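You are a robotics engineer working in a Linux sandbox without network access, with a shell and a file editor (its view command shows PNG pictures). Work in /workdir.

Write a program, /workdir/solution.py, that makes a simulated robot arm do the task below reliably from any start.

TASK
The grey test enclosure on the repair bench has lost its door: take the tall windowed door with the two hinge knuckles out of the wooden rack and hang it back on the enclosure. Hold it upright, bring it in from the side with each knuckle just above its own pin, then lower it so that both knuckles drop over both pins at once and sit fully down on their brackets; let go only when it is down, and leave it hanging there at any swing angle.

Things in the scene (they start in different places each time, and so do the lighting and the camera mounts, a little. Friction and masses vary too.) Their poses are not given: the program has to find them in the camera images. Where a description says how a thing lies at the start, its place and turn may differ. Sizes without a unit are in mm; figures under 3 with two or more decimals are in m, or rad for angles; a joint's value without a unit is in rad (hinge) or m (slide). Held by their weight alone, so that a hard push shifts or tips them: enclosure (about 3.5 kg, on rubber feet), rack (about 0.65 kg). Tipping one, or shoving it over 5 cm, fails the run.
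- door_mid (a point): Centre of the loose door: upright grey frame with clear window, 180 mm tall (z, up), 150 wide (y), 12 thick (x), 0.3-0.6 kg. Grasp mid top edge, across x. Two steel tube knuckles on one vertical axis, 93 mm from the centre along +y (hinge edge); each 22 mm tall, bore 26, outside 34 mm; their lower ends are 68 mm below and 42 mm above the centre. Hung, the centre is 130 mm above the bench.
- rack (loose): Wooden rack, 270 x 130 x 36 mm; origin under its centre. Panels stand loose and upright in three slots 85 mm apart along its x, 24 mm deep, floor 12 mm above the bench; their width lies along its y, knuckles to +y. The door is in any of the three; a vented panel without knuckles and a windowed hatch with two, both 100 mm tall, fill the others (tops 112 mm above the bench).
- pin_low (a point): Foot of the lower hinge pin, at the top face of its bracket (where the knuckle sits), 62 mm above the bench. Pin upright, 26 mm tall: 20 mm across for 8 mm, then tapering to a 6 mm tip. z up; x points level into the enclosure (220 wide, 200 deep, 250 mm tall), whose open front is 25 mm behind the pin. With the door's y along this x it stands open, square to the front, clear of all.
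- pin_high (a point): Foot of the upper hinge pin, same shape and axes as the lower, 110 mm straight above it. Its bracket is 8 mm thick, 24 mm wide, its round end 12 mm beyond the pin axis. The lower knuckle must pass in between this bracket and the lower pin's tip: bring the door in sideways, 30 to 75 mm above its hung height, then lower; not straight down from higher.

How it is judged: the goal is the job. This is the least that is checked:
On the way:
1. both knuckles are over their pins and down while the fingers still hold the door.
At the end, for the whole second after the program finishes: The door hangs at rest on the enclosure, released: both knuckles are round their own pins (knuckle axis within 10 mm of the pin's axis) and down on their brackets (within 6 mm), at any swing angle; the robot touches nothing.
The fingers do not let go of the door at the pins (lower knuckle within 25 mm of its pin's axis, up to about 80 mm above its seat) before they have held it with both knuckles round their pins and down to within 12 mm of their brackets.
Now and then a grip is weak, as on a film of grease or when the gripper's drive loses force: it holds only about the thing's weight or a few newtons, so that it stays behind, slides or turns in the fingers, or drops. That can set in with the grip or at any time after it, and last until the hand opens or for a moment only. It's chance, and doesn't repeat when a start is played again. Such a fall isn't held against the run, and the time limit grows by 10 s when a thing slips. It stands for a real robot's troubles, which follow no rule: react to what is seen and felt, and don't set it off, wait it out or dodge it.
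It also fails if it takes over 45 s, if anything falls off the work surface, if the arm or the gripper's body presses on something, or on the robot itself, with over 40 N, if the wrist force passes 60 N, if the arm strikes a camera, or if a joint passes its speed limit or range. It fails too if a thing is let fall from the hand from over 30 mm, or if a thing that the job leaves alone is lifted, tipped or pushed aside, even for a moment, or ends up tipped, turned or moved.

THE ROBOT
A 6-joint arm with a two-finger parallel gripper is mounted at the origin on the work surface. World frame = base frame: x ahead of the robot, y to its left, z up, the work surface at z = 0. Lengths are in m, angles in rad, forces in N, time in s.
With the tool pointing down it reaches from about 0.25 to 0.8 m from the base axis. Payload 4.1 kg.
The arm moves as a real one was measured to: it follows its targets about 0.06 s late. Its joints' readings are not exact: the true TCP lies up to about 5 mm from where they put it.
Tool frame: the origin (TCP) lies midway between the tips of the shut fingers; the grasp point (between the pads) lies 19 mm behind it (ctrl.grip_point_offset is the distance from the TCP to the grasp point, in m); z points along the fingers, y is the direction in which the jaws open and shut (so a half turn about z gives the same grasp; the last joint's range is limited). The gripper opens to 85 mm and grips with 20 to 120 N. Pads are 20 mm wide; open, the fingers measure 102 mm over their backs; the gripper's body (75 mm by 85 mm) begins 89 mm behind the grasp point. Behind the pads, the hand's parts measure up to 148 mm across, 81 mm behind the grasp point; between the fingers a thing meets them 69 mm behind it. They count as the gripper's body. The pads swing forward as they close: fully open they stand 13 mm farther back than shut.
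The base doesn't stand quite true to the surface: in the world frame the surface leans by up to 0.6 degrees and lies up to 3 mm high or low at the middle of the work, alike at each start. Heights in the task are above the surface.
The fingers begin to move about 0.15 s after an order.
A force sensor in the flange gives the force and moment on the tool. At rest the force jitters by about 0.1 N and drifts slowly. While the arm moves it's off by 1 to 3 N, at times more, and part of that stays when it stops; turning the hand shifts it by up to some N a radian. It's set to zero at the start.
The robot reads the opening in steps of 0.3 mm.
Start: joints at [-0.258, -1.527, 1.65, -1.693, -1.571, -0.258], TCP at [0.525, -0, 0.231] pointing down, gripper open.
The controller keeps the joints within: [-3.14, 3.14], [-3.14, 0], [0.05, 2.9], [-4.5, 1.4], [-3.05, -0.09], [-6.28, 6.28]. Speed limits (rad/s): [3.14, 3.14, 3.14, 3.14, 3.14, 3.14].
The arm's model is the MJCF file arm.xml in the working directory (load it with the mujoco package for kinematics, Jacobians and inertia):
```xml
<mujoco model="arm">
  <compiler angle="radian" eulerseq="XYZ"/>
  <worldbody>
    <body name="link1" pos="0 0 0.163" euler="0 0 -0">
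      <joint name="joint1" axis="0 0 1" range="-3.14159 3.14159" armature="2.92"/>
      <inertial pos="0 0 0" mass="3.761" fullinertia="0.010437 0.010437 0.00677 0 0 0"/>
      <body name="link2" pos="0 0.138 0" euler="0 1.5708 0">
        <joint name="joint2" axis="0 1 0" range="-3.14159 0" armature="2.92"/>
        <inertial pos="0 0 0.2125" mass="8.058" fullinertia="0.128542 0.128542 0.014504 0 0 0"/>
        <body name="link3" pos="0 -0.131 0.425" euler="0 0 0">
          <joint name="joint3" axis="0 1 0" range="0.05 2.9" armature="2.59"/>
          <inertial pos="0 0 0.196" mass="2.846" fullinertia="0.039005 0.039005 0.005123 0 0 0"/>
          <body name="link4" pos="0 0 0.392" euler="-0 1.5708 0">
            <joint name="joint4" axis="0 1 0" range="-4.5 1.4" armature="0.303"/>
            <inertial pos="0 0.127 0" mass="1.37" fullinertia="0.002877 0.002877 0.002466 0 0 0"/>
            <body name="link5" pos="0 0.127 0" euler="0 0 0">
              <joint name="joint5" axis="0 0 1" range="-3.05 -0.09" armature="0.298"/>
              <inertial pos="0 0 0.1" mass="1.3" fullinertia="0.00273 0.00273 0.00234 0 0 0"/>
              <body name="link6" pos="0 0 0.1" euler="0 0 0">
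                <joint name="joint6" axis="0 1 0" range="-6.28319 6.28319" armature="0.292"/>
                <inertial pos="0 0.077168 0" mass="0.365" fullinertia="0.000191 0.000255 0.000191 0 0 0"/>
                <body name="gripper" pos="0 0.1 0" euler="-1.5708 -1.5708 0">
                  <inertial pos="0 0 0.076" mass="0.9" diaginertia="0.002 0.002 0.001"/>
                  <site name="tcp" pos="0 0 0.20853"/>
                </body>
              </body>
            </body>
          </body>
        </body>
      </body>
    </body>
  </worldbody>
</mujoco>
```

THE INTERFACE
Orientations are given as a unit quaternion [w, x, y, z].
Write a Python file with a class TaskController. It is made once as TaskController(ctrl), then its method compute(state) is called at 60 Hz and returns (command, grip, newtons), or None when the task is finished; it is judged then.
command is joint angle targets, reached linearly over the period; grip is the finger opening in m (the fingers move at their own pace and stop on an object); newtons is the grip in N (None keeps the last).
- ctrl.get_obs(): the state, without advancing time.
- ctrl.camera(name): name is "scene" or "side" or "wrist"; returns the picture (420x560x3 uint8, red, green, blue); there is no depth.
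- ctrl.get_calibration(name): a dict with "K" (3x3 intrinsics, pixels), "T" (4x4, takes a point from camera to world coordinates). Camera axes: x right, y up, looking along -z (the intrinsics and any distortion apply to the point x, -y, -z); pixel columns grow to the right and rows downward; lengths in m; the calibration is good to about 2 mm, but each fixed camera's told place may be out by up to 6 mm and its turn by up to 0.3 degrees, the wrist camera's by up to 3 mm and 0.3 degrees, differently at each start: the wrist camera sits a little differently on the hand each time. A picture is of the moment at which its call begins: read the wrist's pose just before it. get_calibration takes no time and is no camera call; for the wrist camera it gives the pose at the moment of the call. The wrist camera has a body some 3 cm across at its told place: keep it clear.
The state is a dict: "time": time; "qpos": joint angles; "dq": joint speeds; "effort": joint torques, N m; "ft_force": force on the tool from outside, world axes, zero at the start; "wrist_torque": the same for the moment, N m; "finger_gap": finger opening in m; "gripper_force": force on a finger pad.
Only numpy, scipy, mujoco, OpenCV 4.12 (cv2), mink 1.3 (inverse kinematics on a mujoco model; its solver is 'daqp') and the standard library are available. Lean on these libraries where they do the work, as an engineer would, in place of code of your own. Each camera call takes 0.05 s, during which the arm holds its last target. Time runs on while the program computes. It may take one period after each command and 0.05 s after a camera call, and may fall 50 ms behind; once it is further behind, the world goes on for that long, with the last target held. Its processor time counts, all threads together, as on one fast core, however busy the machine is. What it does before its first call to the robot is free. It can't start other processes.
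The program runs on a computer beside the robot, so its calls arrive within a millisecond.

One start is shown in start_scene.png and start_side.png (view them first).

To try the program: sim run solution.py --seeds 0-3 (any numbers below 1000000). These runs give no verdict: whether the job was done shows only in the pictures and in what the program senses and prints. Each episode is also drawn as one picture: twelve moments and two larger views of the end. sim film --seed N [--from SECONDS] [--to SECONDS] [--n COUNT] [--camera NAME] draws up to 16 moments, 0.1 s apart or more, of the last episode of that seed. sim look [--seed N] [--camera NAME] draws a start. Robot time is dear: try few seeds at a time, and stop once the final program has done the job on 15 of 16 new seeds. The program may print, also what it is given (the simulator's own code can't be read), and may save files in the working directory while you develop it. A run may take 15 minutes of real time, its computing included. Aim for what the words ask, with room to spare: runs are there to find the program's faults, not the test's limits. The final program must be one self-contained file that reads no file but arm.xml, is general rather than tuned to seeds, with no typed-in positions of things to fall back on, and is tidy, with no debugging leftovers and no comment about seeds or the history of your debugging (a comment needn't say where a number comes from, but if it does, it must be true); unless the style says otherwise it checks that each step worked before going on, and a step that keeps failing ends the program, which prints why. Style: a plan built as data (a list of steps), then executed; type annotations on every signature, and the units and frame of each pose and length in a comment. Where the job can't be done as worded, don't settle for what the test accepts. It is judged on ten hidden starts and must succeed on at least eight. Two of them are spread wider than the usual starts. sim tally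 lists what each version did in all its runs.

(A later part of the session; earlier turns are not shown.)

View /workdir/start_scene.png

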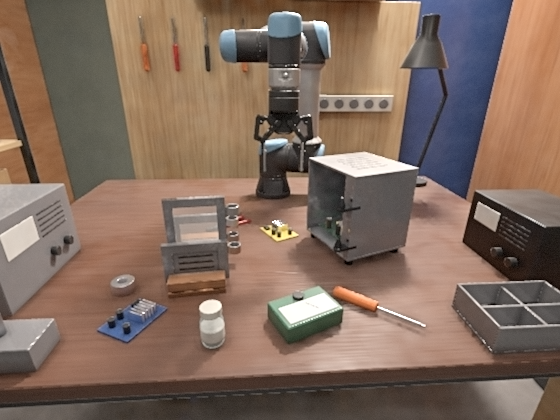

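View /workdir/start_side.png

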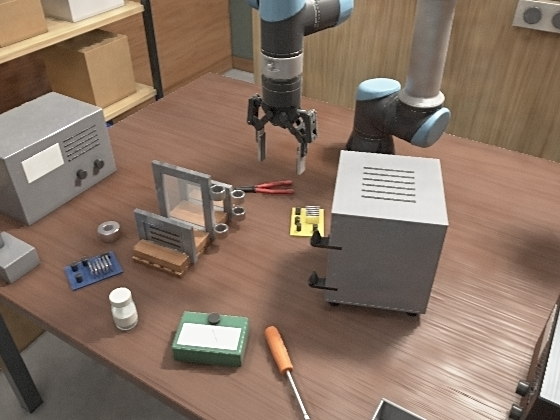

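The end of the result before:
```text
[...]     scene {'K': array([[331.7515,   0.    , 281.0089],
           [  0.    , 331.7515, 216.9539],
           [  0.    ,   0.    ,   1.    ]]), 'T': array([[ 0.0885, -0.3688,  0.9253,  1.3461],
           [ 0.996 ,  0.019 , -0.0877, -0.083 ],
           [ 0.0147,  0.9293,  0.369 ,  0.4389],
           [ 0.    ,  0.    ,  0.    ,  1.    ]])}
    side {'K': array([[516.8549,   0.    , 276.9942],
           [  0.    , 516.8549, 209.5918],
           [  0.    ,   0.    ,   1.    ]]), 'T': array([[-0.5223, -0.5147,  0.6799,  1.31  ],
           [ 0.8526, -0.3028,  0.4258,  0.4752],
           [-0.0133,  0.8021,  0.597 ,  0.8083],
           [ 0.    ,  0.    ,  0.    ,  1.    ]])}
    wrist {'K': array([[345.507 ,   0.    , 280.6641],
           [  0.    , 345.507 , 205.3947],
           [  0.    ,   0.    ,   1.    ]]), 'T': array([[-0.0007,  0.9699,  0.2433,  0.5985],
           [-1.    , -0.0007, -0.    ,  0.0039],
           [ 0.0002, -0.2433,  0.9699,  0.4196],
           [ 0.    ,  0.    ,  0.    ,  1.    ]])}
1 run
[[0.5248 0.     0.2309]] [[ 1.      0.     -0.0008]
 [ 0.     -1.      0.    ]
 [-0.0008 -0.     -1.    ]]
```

```bash
cd /workdir; cat > base.py <<'E'
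import numpy as np, mujoco, mink, pickle, cv2
from scipy.spatial.transform import Rotation as Rot
def down(p,yaw):
    T=np.eye(4);T[:3,:3]=Rot.from_euler('z',yaw).as_matrix()@np.diag([1,-1,-1.]);T[:3,3]=p;return T
class Base:
    def __init__(s,ctrl):
        s.m=mujoco.MjModel.from_xml_path('arm.xml');s.cfg=mink.Configuration(s.m);s.task=mink.FrameTask('tcp','site',1.,1.)
        s.c=ctrl;s.q=ctrl.get_obs()['qpos'].copy();s.grip=.085;s.N=60;s.g=s.run();s.shots=[];s.T=s.fk(s.q);s.log=[]
        s.id=int(abs(ctrl.get_calibration('scene')['T'][0,3])*1e6)%100000
    def fk(s,q):
        s.cfg.update(q);return s.cfg.get_transform_frame_to_world('tcp','site').as_matrix()
    def ik(s,T):
        s.cfg.update(s.q);s.task.set_target(mink.SE3.from_matrix(T))
        for _ in range(2): s.cfg.integrate_inplace(mink.solve_ik(s.cfg,[s.task],1.,'daqp',1e-8),1.)
        return s.cfg.q.copy()
    def move(s,T,dur):
        A=s.T.copy();rv=Rot.from_matrix(T[:3,:3]@A[:3,:3].T).as_rotvec();n=int(dur*60)
        for i in range(1,n+1):
            u=i/n;u=u**3*(10-15*u+6*u*u);B=np.eye(4);B[:3,:3]=Rot.from_rotvec(rv*u).as_matrix()@A[:3,:3];B[:3,3]=A[:3,3]+u*(T[:3,3]-A[:3,3])
            s.T=B;s.q=s.ik(B);yield
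    def wait(s,t):
        for _ in range(int(t*60)): yield
    def shot(s,n):
        o=s.c.get_obs();c=s.c.get_calibration(n);im=s.c.camera(n)
        s.shots.append(dict(name=n,K=c['K'],T=c['T'],im=im,tcp=s.fk(o['qpos']),t=o['time']))
    def compute(s,st):
        s.st=st;s.log.append((st,s.T.copy()))
        try: next(s.g)
        except StopIteration:
            print(s.id);pickle.dump((s.shots,s.log),open(f'd/{s.tag}_{s.id}.pkl','wb'));return None
        return s.q,s.grip,s.N
E
cat base.py - > probe1.py <<'E'
class TaskController(Base):
    tag='p1'
    def run(s):
        s.shot('scene');s.shot('side');yield
        yield from s.move(down([.5,0,.40],0),.8)
        yield from s.move(down([.48,.10,.40],np.pi/2),1.3);yield from s.wait(.3);s.shot('wrist')
        yield from s.move(down([.55,-.2,.36],np.pi/2),1.);yield from s.wait(.3);s.shot('wrist')
E
sim run probe1.py --seeds 1-8
```

```text
seed 1: ran (5.22 s)
  peaks (forces smoothed over 0.04 s; joint_speed as a share of its limit): {'wrist_N': 2.23, 'joint_speed': 0.62}
  printed:
    46054
seed 2: ran (5.22 s)
  peaks (forces smoothed over 0.04 s; joint_speed as a share of its limit): {'wrist_N': 2.23, 'joint_speed': 0.62}
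  printed:
    62628
seed 3: ran (5.22 s)
  peaks (forces smoothed over 0.04 s; joint_speed as a share of its limit): {'wrist_N': 2.23, 'joint_speed': 0.62}
  printed:
    61854
seed 4: ran (5.22 s)
  peaks (forces smoothed over 0.04 s; joint_speed as a share of its limit): {'wrist_N': 2.23, 'joint_speed': 0.62}
  printed:
    59425
seed 5: ran (5.22 s)
  peaks (forces smoothed over 0.04 s; joint_speed as a share of its limit): {'wrist_N': 2.23, 'joint_speed': 0.62}
  printed:
    49651
seed 6: ran (5.22 s)
  peaks (forces smoothed over 0.04 s; joint_speed as a share of its limit): {'wrist_N': 2.23, 'joint_speed': 0.62}
  printed:
    44998
seed 7: ran (5.22 s)
  peaks (forces smoothed over 0.04 s; joint_speed as a share of its limit): {'wrist_N': 2.23, 'joint_speed': 0.62}
  printed:
    37508
seed 8: ran (5.22 s)
  peaks (forces smoothed over 0.04 s; joint_speed as a share of its limit): {'wrist_N': 2.23, 'joint_speed': 0.62}
  printed:
    76565
seed 1 drawn, picture: /workdir/pics/film_9_1.png
seed 2 drawn, picture: /workdir/pics/film_9_2.png
seed 3 drawn, picture: /workdir/pics/film_9_3.png
seed 4 drawn, picture: /workdir/pics/film_9_4.png
seed 5 drawn, picture: /workdir/pics/film_9_5.png
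seed 6 drawn, picture: /workdir/pics/film_9_6.png
seed 7 drawn, picture: /workdir/pics/film_9_7.png
seed 8 drawn, picture: /workdir/pics/film_9_8.png
8 run
```

```bash
cd /workdir; i=1; for n in 46054 62628 61854 59425 49651 44998 37508 76565; do mv d/p1_$n.pkl d/s$i.pkl; i=$((i+1)); done; python -c "
import cv2,numpy as np,pickle
S=[pickle.load(open(f'd/s{i}.pkl','rb'))[0] for i in range(1,9)]
for k in (0,1): cv2.imwrite(f'm{k}.png',np.vstack([np.hstack([s[j]['im'][...,::-1] for j in (1,2,3)]) for s in S[4*k:4*k+4]]))
for s in S: print(s[2]['K'][[0,0,1],[0,2,2]].round(1),(np.linalg.inv(s[2]['tcp'])@s[2]['T'])[:3,3].round(4))"
```

View /workdir/m0.png

View /workdir/m1.png

```text
[345.5 280.7 205.4] [ 0.0735 -0.0039 -0.1884]
[345.5 280.7 205.4] [ 0.0735 -0.0039 -0.1885]
[345.5 280.7 205.4] [ 0.0735 -0.0039 -0.1884]
[345.5 280.7 205.4] [ 0.0735 -0.0039 -0.1884]
[345.5 280.7 205.4] [ 0.0735 -0.0039 -0.1884]
[345.5 280.7 205.4] [ 0.0735 -0.0039 -0.1884]
[345.5 280.7 205.4] [ 0.0735 -0.0039 -0.1884]
[345.5 280.7 205.4] [ 0.0735 -0.0039 -0.1885]
```

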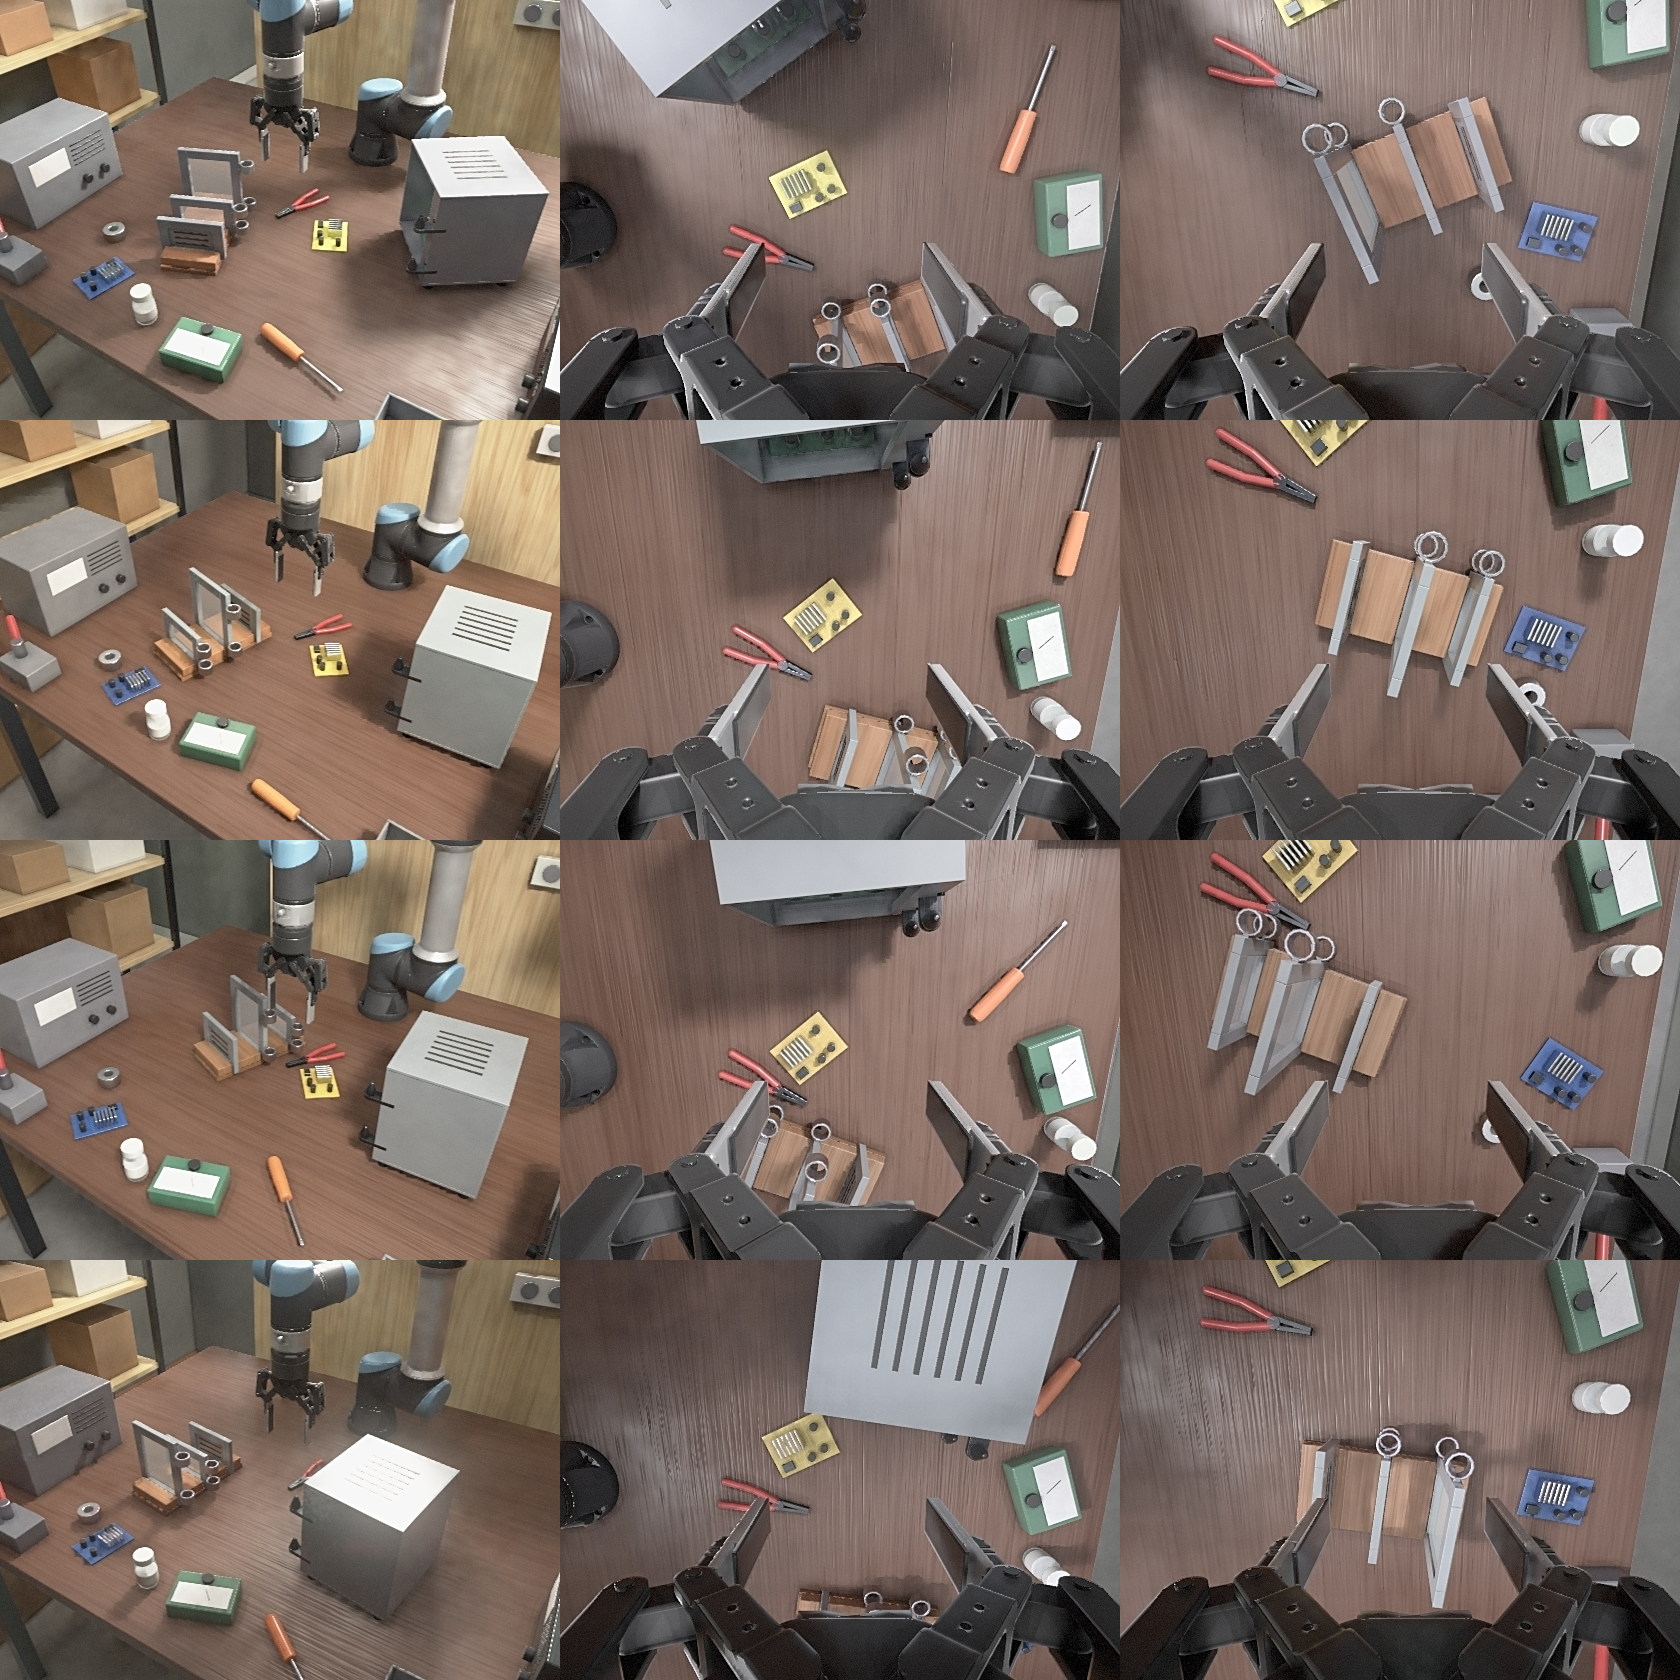

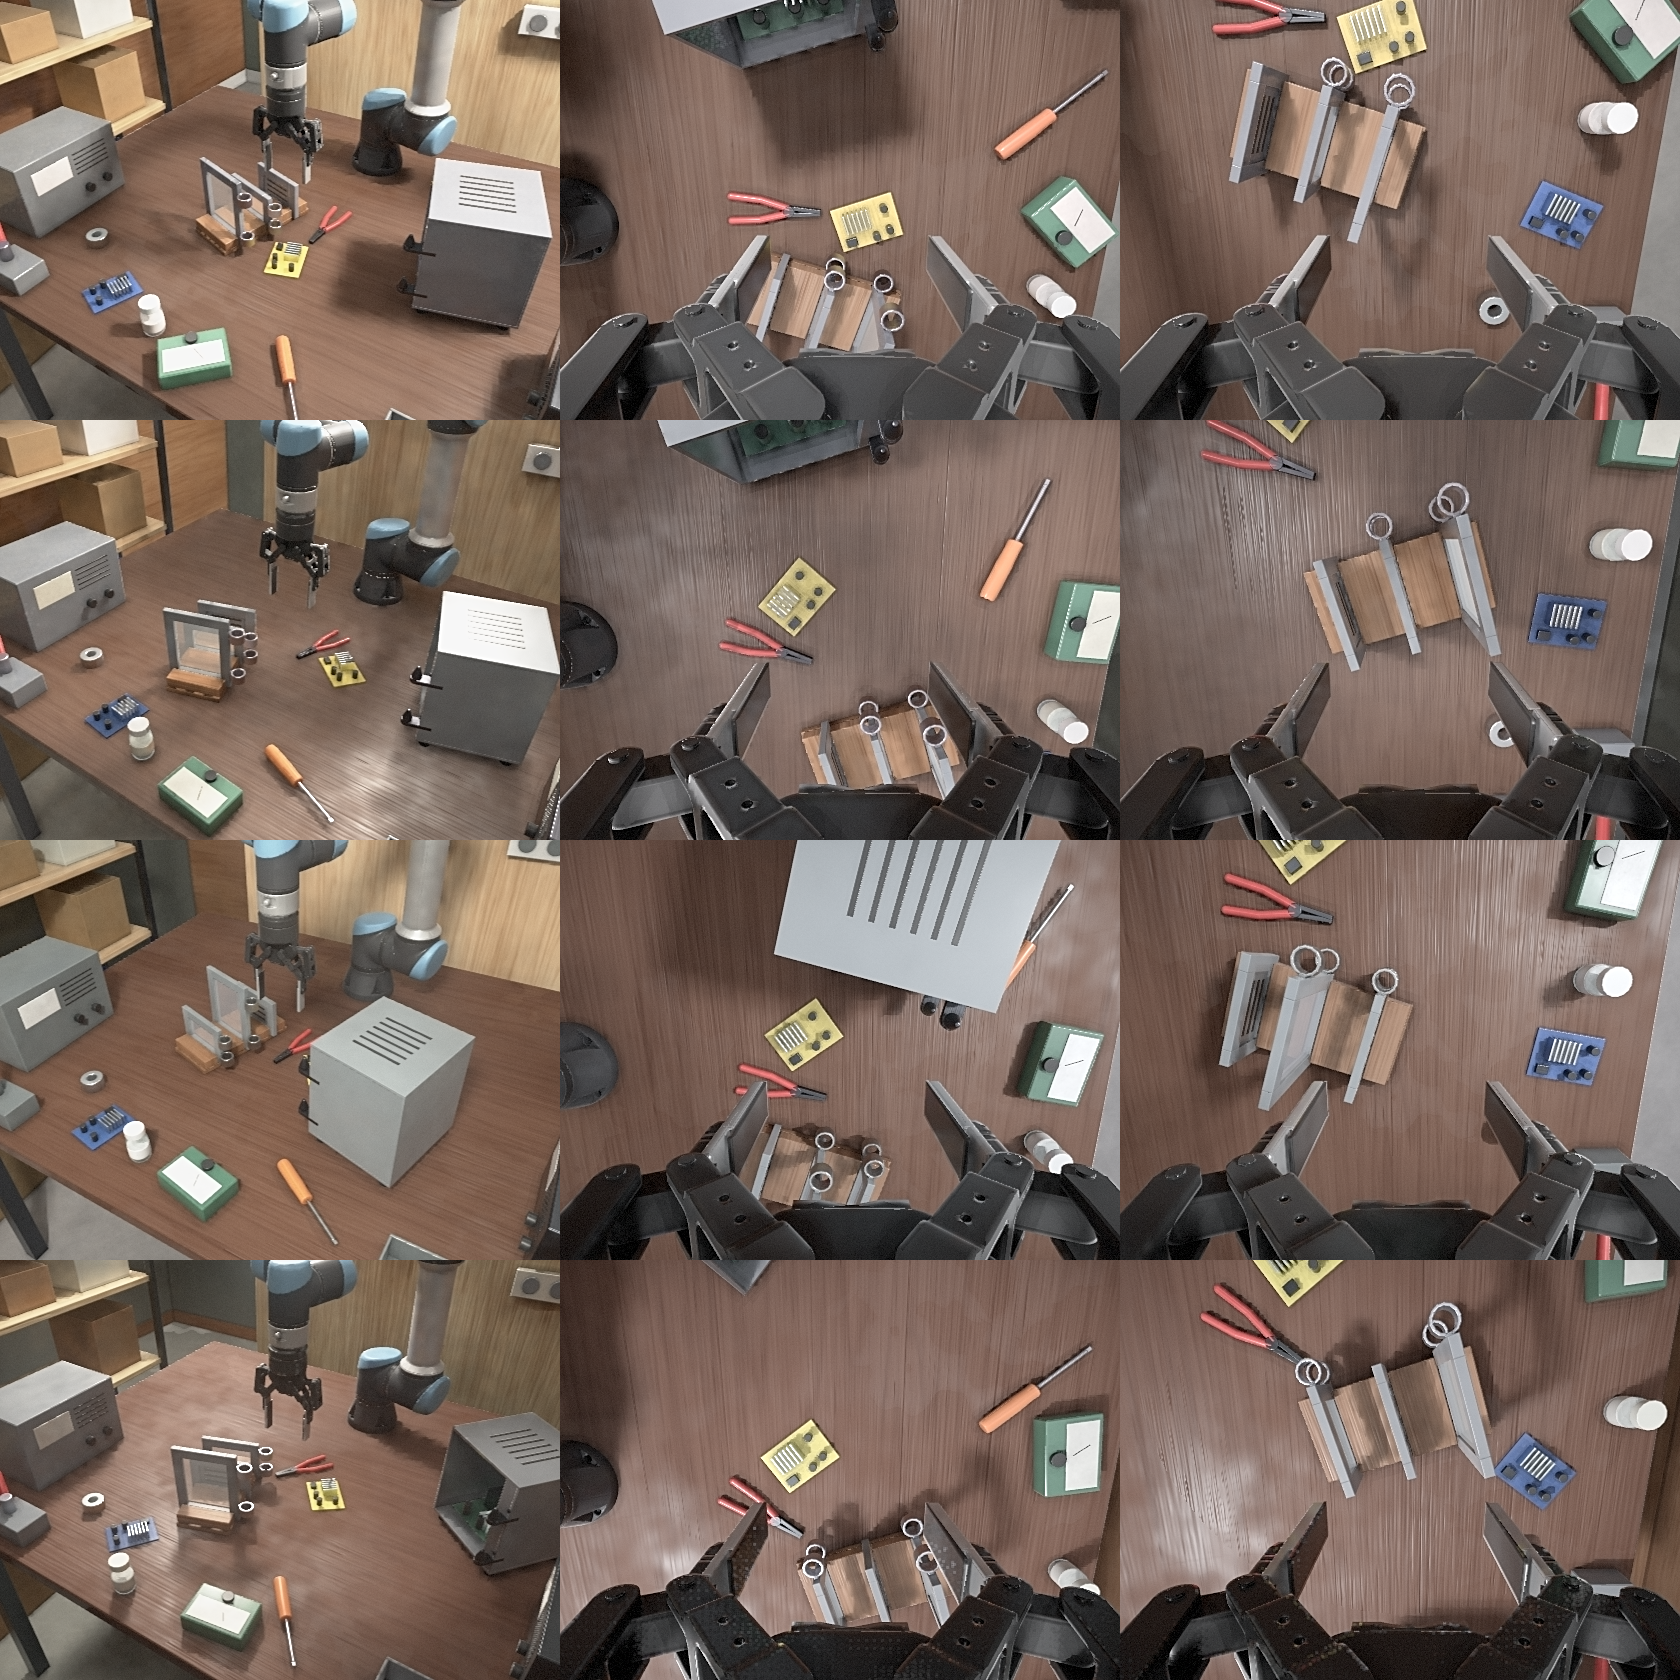

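```bash
cd /workdir; python -c "
import cv2,numpy as np,pickle
S=[pickle.load(open(f'd/s{i}.pkl','rb'))[0] for i in range(1,9)]
def z(i,j,x,y,w=140):
    im=S[i-1][j]['im'][y:y+w,x:x+w,::-1]; return cv2.resize((255*(im/255)**.7).astype('uint8'),(560,560),interpolation=cv2.INTER_CUBIC)
cv2.imwrite('m.png',np.vstack([np.hstack([z(3,2,290,0),z(1,1,370,170),z(2,1,350,190)]),np.hstack([z(4,3,250,160,200),z(1,1,150,135),z(8,1,150,150)]),np.hstack([z(8,0,370,130),z(8,0,180,180),z(1,0,320,130)])]))"
```

View /workdir/m.png

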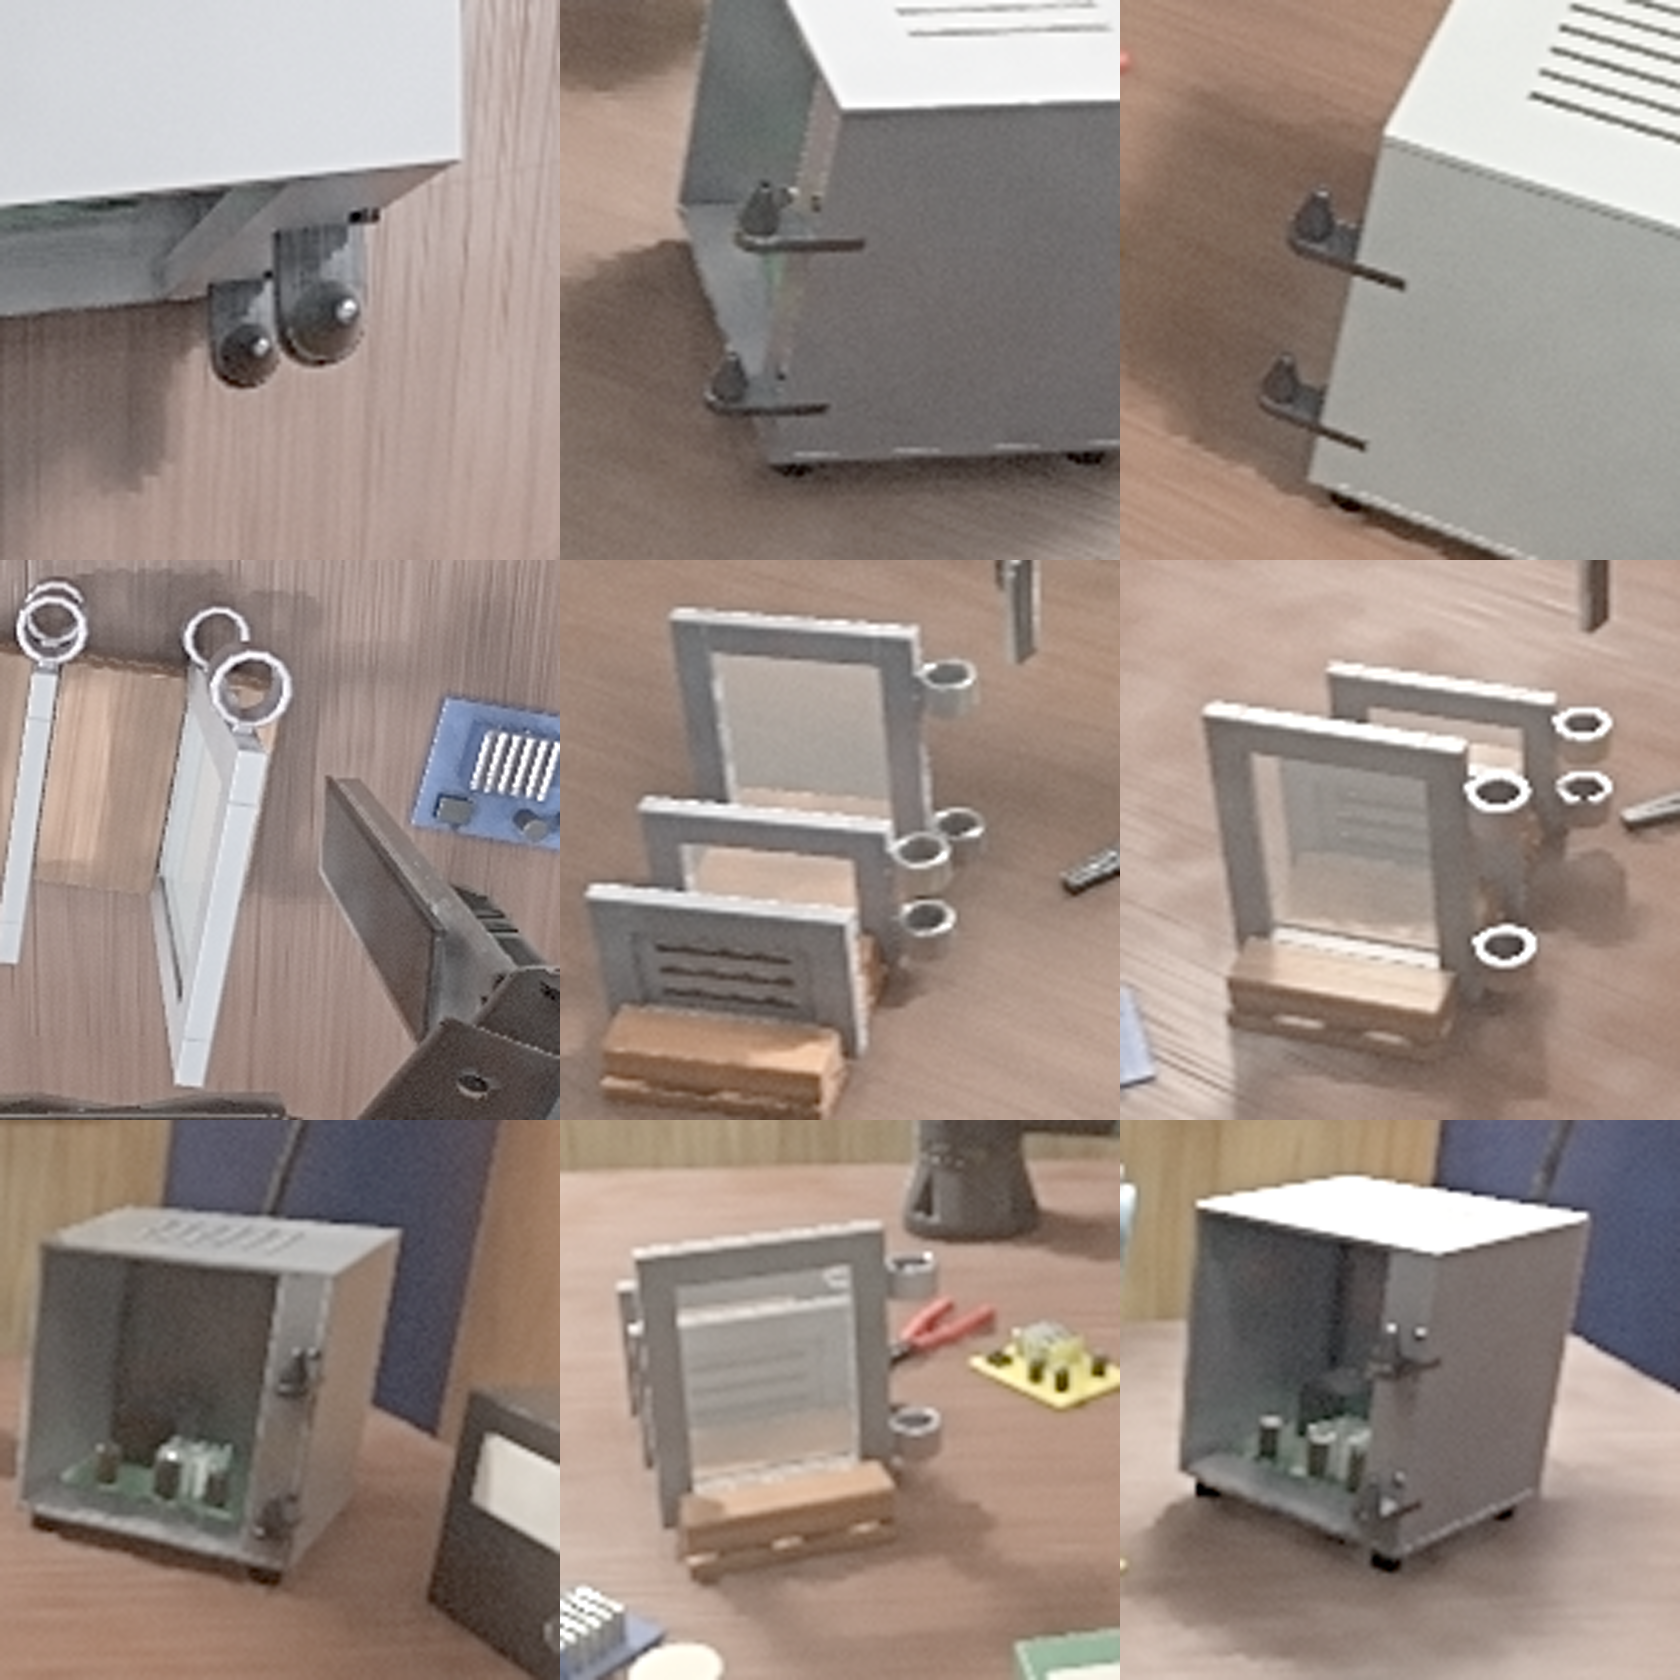

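```bash
cd /workdir; cat > vis.py <<'E'
from __future__ import annotations
from dataclasses import dataclass
import cv2, numpy as np
from scipy.spatial.transform import Rotation
Array=np.ndarray
X,Y,Z=np.eye(3)
def pose(p,yaw=0.):
    T=np.eye(4);T[:3,:3]=Rotation.from_rotvec(yaw*Z).as_matrix();T[:3,3]=p;return T
def heading(T): return float(np.arctan2(T[1,0],T[0,0]))
def line(a,b,f1=Z,f2=Z,step=.006):
    a,b=np.array(a,float),np.array(b,float);L=np.linalg.norm(b-a);n=max(2,round(L/step))
    p=a+np.outer((np.arange(n)+.5)/n,b-a)
    return np.hstack([p,np.tile(np.r_[(b-a)/L,f1,f2],(n,1))])
def arc(c,r,n,a0=0,a1=2*np.pi):
    a=a0+(a1-a0)*(np.arange(n)+.5)/n;o=np.zeros(n)
    return np.c_[np.array(c)+r*np.c_[np.cos(a),np.sin(a),o],-np.sin(a),np.cos(a),o,np.tile(np.r_[Z,Z],(n,1))]
def box(lo,hi,step,bottom=True):
    E=[];I=np.eye(3);b=np.array([lo,hi],float)
    for k in range(3):
        i,j=(k+1)%3,(k+2)%3
        for si in (0,1):
            for sj in (0,1):
                p=np.zeros((2,3));p[:,k]=b[:,k];p[:,i]=b[si,i];p[:,j]=b[sj,j]
                if bottom or p[:,2].max()>b[0,2]: E.append(line(p[0],p[1],(2*si-1)*I[i],(2*sj-1)*I[j],step))
    return np.vstack(E)
class View:
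    def __init__(s,im,K,T):
        s.im=im;s.eye=T[:3,3]
        s.P=K@np.diag([1,-1,-1.])@np.linalg.inv(T)[:3]
        f=cv2.GaussianBlur(np.sqrt(im.astype(np.float32)/255),(0,0),.8)
        s.f=cv2.transform(f,np.array([[1/3,1/3,1/3],[1.5,0,-1.5],[1,-1,0]],np.float32))
        s._field=None
    def project(s,p):
        h=p@s.P[:,:3].T+s.P[:,3];return h[...,:2]/h[...,2:]
    def field(s,blur):
        gx=cv2.Sobel(s.f,cv2.CV_32F,1,0,scale=1/8);gy=cv2.Sobel(s.f,cv2.CV_32F,0,1,scale=1/8)
        c=(gx*gx-gy*gy).sum(2);d=(2*gx*gy).sum(2);m=np.hypot(c,d)+.025**2
        return cv2.GaussianBlur(np.dstack([c/m,d/m]),(0,0),blur)
    def visible(s,M,T):
        p=M[:,:3]@T[:3,:3].T+T[:3,3];e=(s.eye-p)@T[:3,:3];e/=np.linalg.norm(e,axis=1,keepdims=True)
        return np.maximum((e*M[:,6:9]).sum(1),(e*M[:,9:]).sum(1))>.05
def search(M,views,xs,ys,z,yaws,blur,keep=6):
    G=np.stack(np.meshgrid(xs,ys,[z],indexing='ij'),-1).reshape(-1,3);S=np.zeros((len(yaws),len(G)),np.float32)
    for v in views:
        F=v.field(blur);H=(G@v.P[:,:3].T+v.P[:,3]).astype(np.float32)
        for k,yaw in enumerate(yaws):
            T=pose(G.mean(0),yaw);m=M[v.visible(M,T)];A=v.P[:,:3]@T[:3,:3]
            h=(m[:,:3]@A.T).astype(np.float32);t=(m[:,3:6]@A.T).astype(np.float32)
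            w=H[:,2:]+h[:,2];u=(H[:,:1]+h[:,0])/w;r=(H[:,1:2]+h[:,1])/w
            du=t[:,0]-u*t[:,2];dr=t[:,1]-r*t[:,2];f=cv2.remap(F,u,r,cv2.INTER_NEAREST)
            S[k]+=((f[...,0]*(dr*dr-du*du)-2*f[...,1]*du*dr)/(du*du+dr*dr)).mean(1)
    out=[];S=S.reshape(len(yaws),len(xs),len(ys))
    for _ in range(keep):
        k,i,j=np.unravel_index(S.argmax(),S.shape);out.append((S[k,i,j],pose([xs[i],ys[j],z],yaws[k])))
        S[max(0,k-2):k+3,max(0,i-2):i+3,max(0,j-2):j+3]=-9
    return out
def match(M,v,T,reach):
    m=M[v.visible(M,T)];p=m[:,:3]@T[:3,:3].T+T[:3,3];uv=v.project(p)
    ok=((uv>3)&(uv<[556,416])).all(1);m,p,uv=m[ok],p[ok],uv[ok]
    if not len(m): return m,uv,uv,np.zeros(0),np.zeros(0)
    t=v.project(p+1e-4*m[:,3:6]@T[:3,:3].T)-uv;t/=np.linalg.norm(t,axis=1,keepdims=True);n=t[:,::-1]*[1,-1]
    s=np.arange(-reach-1,reach+1.01,.5)
    g=(uv[:,None]+s[:,None]*n[:,None])
    prof=sum(cv2.remap(v.f,(g+k*t[:,None]).astype(np.float32),None,cv2.INTER_LINEAR,borderMode=cv2.BORDER_REPLICATE) for k in (-1,0,1))/3
    d=np.linalg.norm(prof[:,2:]-prof[:,:-2],axis=2);a,b,c=d[:,:-2],d[:,1:-1],d[:,2:];s=s[2:-2]
    w=b*b/(b*b+.025**2)*((b>=a)&(b>c))
    k=(w*np.sqrt(b)*np.exp(-.5*(s/reach)**2)).argmax(1);i=np.arange(len(m));a,b,c=a[i,k],b[i,k],c[i,k]
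    off=s[k]+.25*np.clip((a-c)/np.minimum(a-2*b+c,-1e-9),-1,1)
    return m,uv,n,off,w[i,k]
def nudge(T,d):
    D=np.eye(4);D[:3,:3]=Rotation.from_rotvec(d[3:]).as_matrix();D[:3,3]=d[:3];return T@D
def refine(M,views,T,sigma,reaches):
    sigma=np.array(sigma)+1e-9;x=np.zeros(6);T0=T
    for reach in reaches:
        ms=[match(M,v,T,reach) for v in views];w0=np.concatenate([m[4] for m in ms])
        def res(x):
            B=nudge(T0,x);return np.concatenate([((v.project(m[:,:3]@B[:3,:3].T+B[:3,3])-uv)*n).sum(1)-off for v,(m,uv,n,off,w) in zip(views,ms)])
        r=res(x);J=np.stack([(res(x+1e-5*e)-r)/1e-5 for e in np.eye(6)],1);dx=np.zeros(6)
        for sc in (reach,reach/2,reach/3,reach/4):
            w=w0/(1+((r+J@dx)/max(sc,.6))**2)**2*.3
            dx=-np.linalg.solve(J.T@(w[:,None]*J)+np.diag(sigma**-2),J.T@(w*r)+x/sigma**2)
        x=x+dx;T=nudge(T0,x)
    return T,support(M,views,T)
def support(M,views,T):
    ms=[match(M,v,T,2) for v in views]
    return float(sum((m[4]*np.exp(-.5*(m[3]/1.)**2)).sum() for m in ms)/max(1,sum(len(m[4]) for m in ms)))
def draw(M,v,T,k=1,im=None):
    im=cv2.resize(v.im[...,::-1],None,fx=k,fy=k,interpolation=cv2.INTER_CUBIC) if im is None else im
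    for u in v.project(M[v.visible(M,T),:3]@T[:3,:3].T+T[:3,3]): cv2.circle(im,tuple((((u+.5)*k-.5)*16).astype(int).tolist()),16,(0,255,0),-1,cv2.LINE_AA,4)
    return im
def door(step):
    E=[box([-.006,-.075,-.09],[.006,.075,.09],step,False)]
    for s in (-1,1):
        c=[(s*.006,-.053,-.068),(s*.006,-.053,.068),(s*.006,.053,.068),(s*.006,.053,-.068)]
        E+=[line(c[i],c[i+1],s*X,s*X,step) for i in range(3)]
    for z in (-.046,.064): E+=[arc([0,.093,z],r,round(2*np.pi*r/step)) for r in (.013,.017)]
    return np.vstack(E)
E
cat > t1.py <<'E'
from vis import *
import pickle,time
np.set_printoptions(precision=4,suppress=True)
ims=[]
for i in range(1,9):
    V=[View(s['im'],s['K'],s['T']) for s in pickle.load(open(f'd/s{i}.pkl','rb'))[0]]
    t=time.process_time()
    B=box([.025,-.0115,.012-.062],[.225,.2085,.25-.062],.04)
    c=search(B,V[:2],np.arange(.25,.85,.01),np.arange(-.05,.5,.01),.062,np.radians(np.arange(10,171,5)),3)
    B=box([.025,-.0115,.012-.062],[.225,.2085,.25-.062],.01)
    r=sorted([refine(B,V[:2],T,[.02,.02,.005,0,0,.1],[7,5,3])+(s,) for s,T in c],key=lambda a:-a[1])
    print(i,time.process_time()-t)
    for T,s,s0 in r[:4]: print('  E',T[:3,3],np.degrees(heading(T)).round(1),round(s,2),round(s0,2))
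    t=time.process_time();TE=r[0][0]
    W=[V[0],V[1],V[3]]
    c=search(door(.03),W,np.arange(.3,.85,.008),np.arange(-.45,.05,.008),.102,np.radians(np.arange(-60,61,6)),2.5)
    D=door(.008)
    r=sorted([refine(D,W,T,[.02,.02,.005,0,0,.1],[5,3,2])+(s,) for s,T in c],key=lambda a:-a[1])
    print(i,time.process_time()-t)
    for T,s,s0 in r[:4]: print('  D',T[:3,3],np.degrees(heading(T)).round(1),round(s,2),round(s0,2))
    ims.append(np.hstack([draw(D,v,r[0][0],1,draw(B,v,TE)) for v in V]))
cv2.imwrite('m0.png',np.vstack(ims[:4]));cv2.imwrite('m1.png',np.vstack(ims[4:]))
E
OMP_NUM_THREADS=1 python t1.py
```

View /workdir/m0.png

```text
1 0.26718350999999996
  E [0.49   0.2916 0.0646] 122.9 0.58 0.57
  E [0.4895 0.2932 0.0646] 123.4 0.58 0.69
  E [0.4895 0.2941 0.0644] 123.8 0.57 0.51
  E [0.2757 0.1971 0.0619] 28.1 0.48 0.59
1 0.3199821829999999
  D [ 0.4866 -0.2321  0.0991] 21.4 0.61 0.8
  D [ 0.4663 -0.2361  0.0959] 6.5 0.4 0.51
  D [ 0.5155 -0.218   0.1018] 40.9 0.36 0.4
  D [ 0.5673 -0.2003  0.0985] 21.5 0.32 0.46
2 0.23811563899999988
  E [0.5789 0.2617 0.0673] 96.4 0.61 0.53
  E [0.5623 0.2577 0.0649] 95.4 0.54 0.53
  E [0.5621 0.2578 0.0637] 95.5 0.54 0.83
  E [0.3409 0.2657 0.0622] 7.4 0.44 0.59
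2 0.33128632699999994
  D [ 0.5586 -0.2173  0.0984] -16.3 0.51 0.82
  D [ 0.5766 -0.2241  0.104 ] -1.6 0.34 0.54
  D [ 0.5638 -0.194   0.1007] -12.0 0.34 0.52
  D [ 0.5482 -0.2391  0.098 ] -10.2 0.32 0.46
3 0.25050979100000004
  E [0.5759 0.2187 0.0637] 94.7 0.6 0.5
  E [0.572  0.2179 0.0632] 93.6 0.59 0.49
  E [0.5723 0.2182 0.0633] 93.8 0.59 0.85
  E [0.3536 0.2301 0.06  ] 6.3 0.43 0.58
3 0.3378883749999999
  D [ 0.402  -0.194   0.0988] -23.9 0.45 0.63
  D [ 0.3814 -0.1994  0.0929] -21.6 0.35 0.38
  D [ 0.4561 -0.2025  0.0994] 11.6 0.33 0.43
  D [ 0.3938 -0.2021  0.0972] -6.0 0.32 0.42
4 0.26392754399999996
  E [0.648  0.0866 0.0692] 80.9 0.5 0.5
  E [0.6427 0.087  0.0682] 81.1 0.46 0.4
  E [0.6838 0.309  0.0596] 170.6 0.32 0.35
  E [0.6923 0.3033 0.0673] 173.2 0.31 0.46
4 0.3428836719999997
  D [ 0.5969 -0.3145  0.1033] -10.6 0.49 0.94
  D [ 0.6488 -0.3054  0.1035] 22.7 0.38 0.48
  D [ 0.6201 -0.3124  0.1029] 5.6 0.36 0.62
  D [ 0.6176 -0.3038  0.1043] -15.1 0.35 0.5
5 0.2520395030000002
  E [0.5244 0.2751 0.067 ] 104.6 0.56 0.74
  E [0.5229 0.2748 0.0665] 104.4 0.55 0.57
  E [0.293  0.2506 0.067 ] 10.6 0.49 0.66
  E [0.2871 0.2519 0.0646] 12.6 0.47 0.58
5 0.3343777710000002
  D [ 0.5155 -0.1857  0.101 ] -18.0 0.7 1.04
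  D [ 0.4954 -0.1892  0.0966] -16.2 0.49 0.57
  D [ 0.5534 -0.1897  0.1012] 5.6 0.38 0.57
  D [ 0.5386 -0.1717  0.1044] -24.2 0.36 0.63
6 0.25693302399999984
  E [0.2902 0.266  0.0627] 11.7 0.51 0.55
  E [0.5234 0.2887 0.0661] 104.6 0.51 0.47
  E [0.5234 0.2894 0.066 ] 104.7 0.51 0.71
  E [0.525  0.297  0.0644] 107.0 0.49 0.47
6 0.3120360499999997
  D [ 0.6208 -0.1757  0.0989] 12.4 0.51 0.83
  D [ 0.6005 -0.1786  0.098 ] 2.3 0.41 0.51
  D [ 0.6425 -0.1724  0.105 ] 23.8 0.38 0.62
  D [ 0.6033 -0.1874  0.0992] 37.6 0.32 0.53
7 0.24826854000000065
  E [0.6131 0.1038 0.0688] 75.1 0.63 0.39
  E [0.6129 0.1038 0.0688] 75.1 0.63 0.64
  E [0.6125 0.1039 0.0688] 75.1 0.63 0.41
  E [0.6861 0.3095 0.0688] 165.8 0.4 0.55
7 0.3438484270000002
  D [ 0.4166 -0.2148  0.105 ] -17.5 0.41 0.61
  D [ 0.3877 -0.202   0.0998] -36.7 0.32 0.43
  D [ 0.438  -0.2171  0.1059] -4.4 0.31 0.39
  D [ 0.3855 -0.2162  0.0995] -17.8 0.28 0.37
8 0.25817109699999996
  E [0.4888 0.4379 0.0615] 138.2 0.44 0.38
  E [0.4882 0.4368 0.0617] 138.0 0.44 0.56
  E [0.3217 0.2835 0.0574] 56.7 0.41 0.48
  E [0.4769 0.4014 0.0601] 128.6 0.39 0.49
8 0.36116214000000024
  D [ 0.6187 -0.1541  0.0983] 16.8 0.52 0.91
  D [ 0.6421 -0.1438  0.1027] 35.9 0.35 0.56
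  D [ 0.5965 -0.1664  0.098 ] 37.1 0.32 0.45
  D [ 0.5971 -0.1615  0.0997] 5.1 0.31 0.59
```

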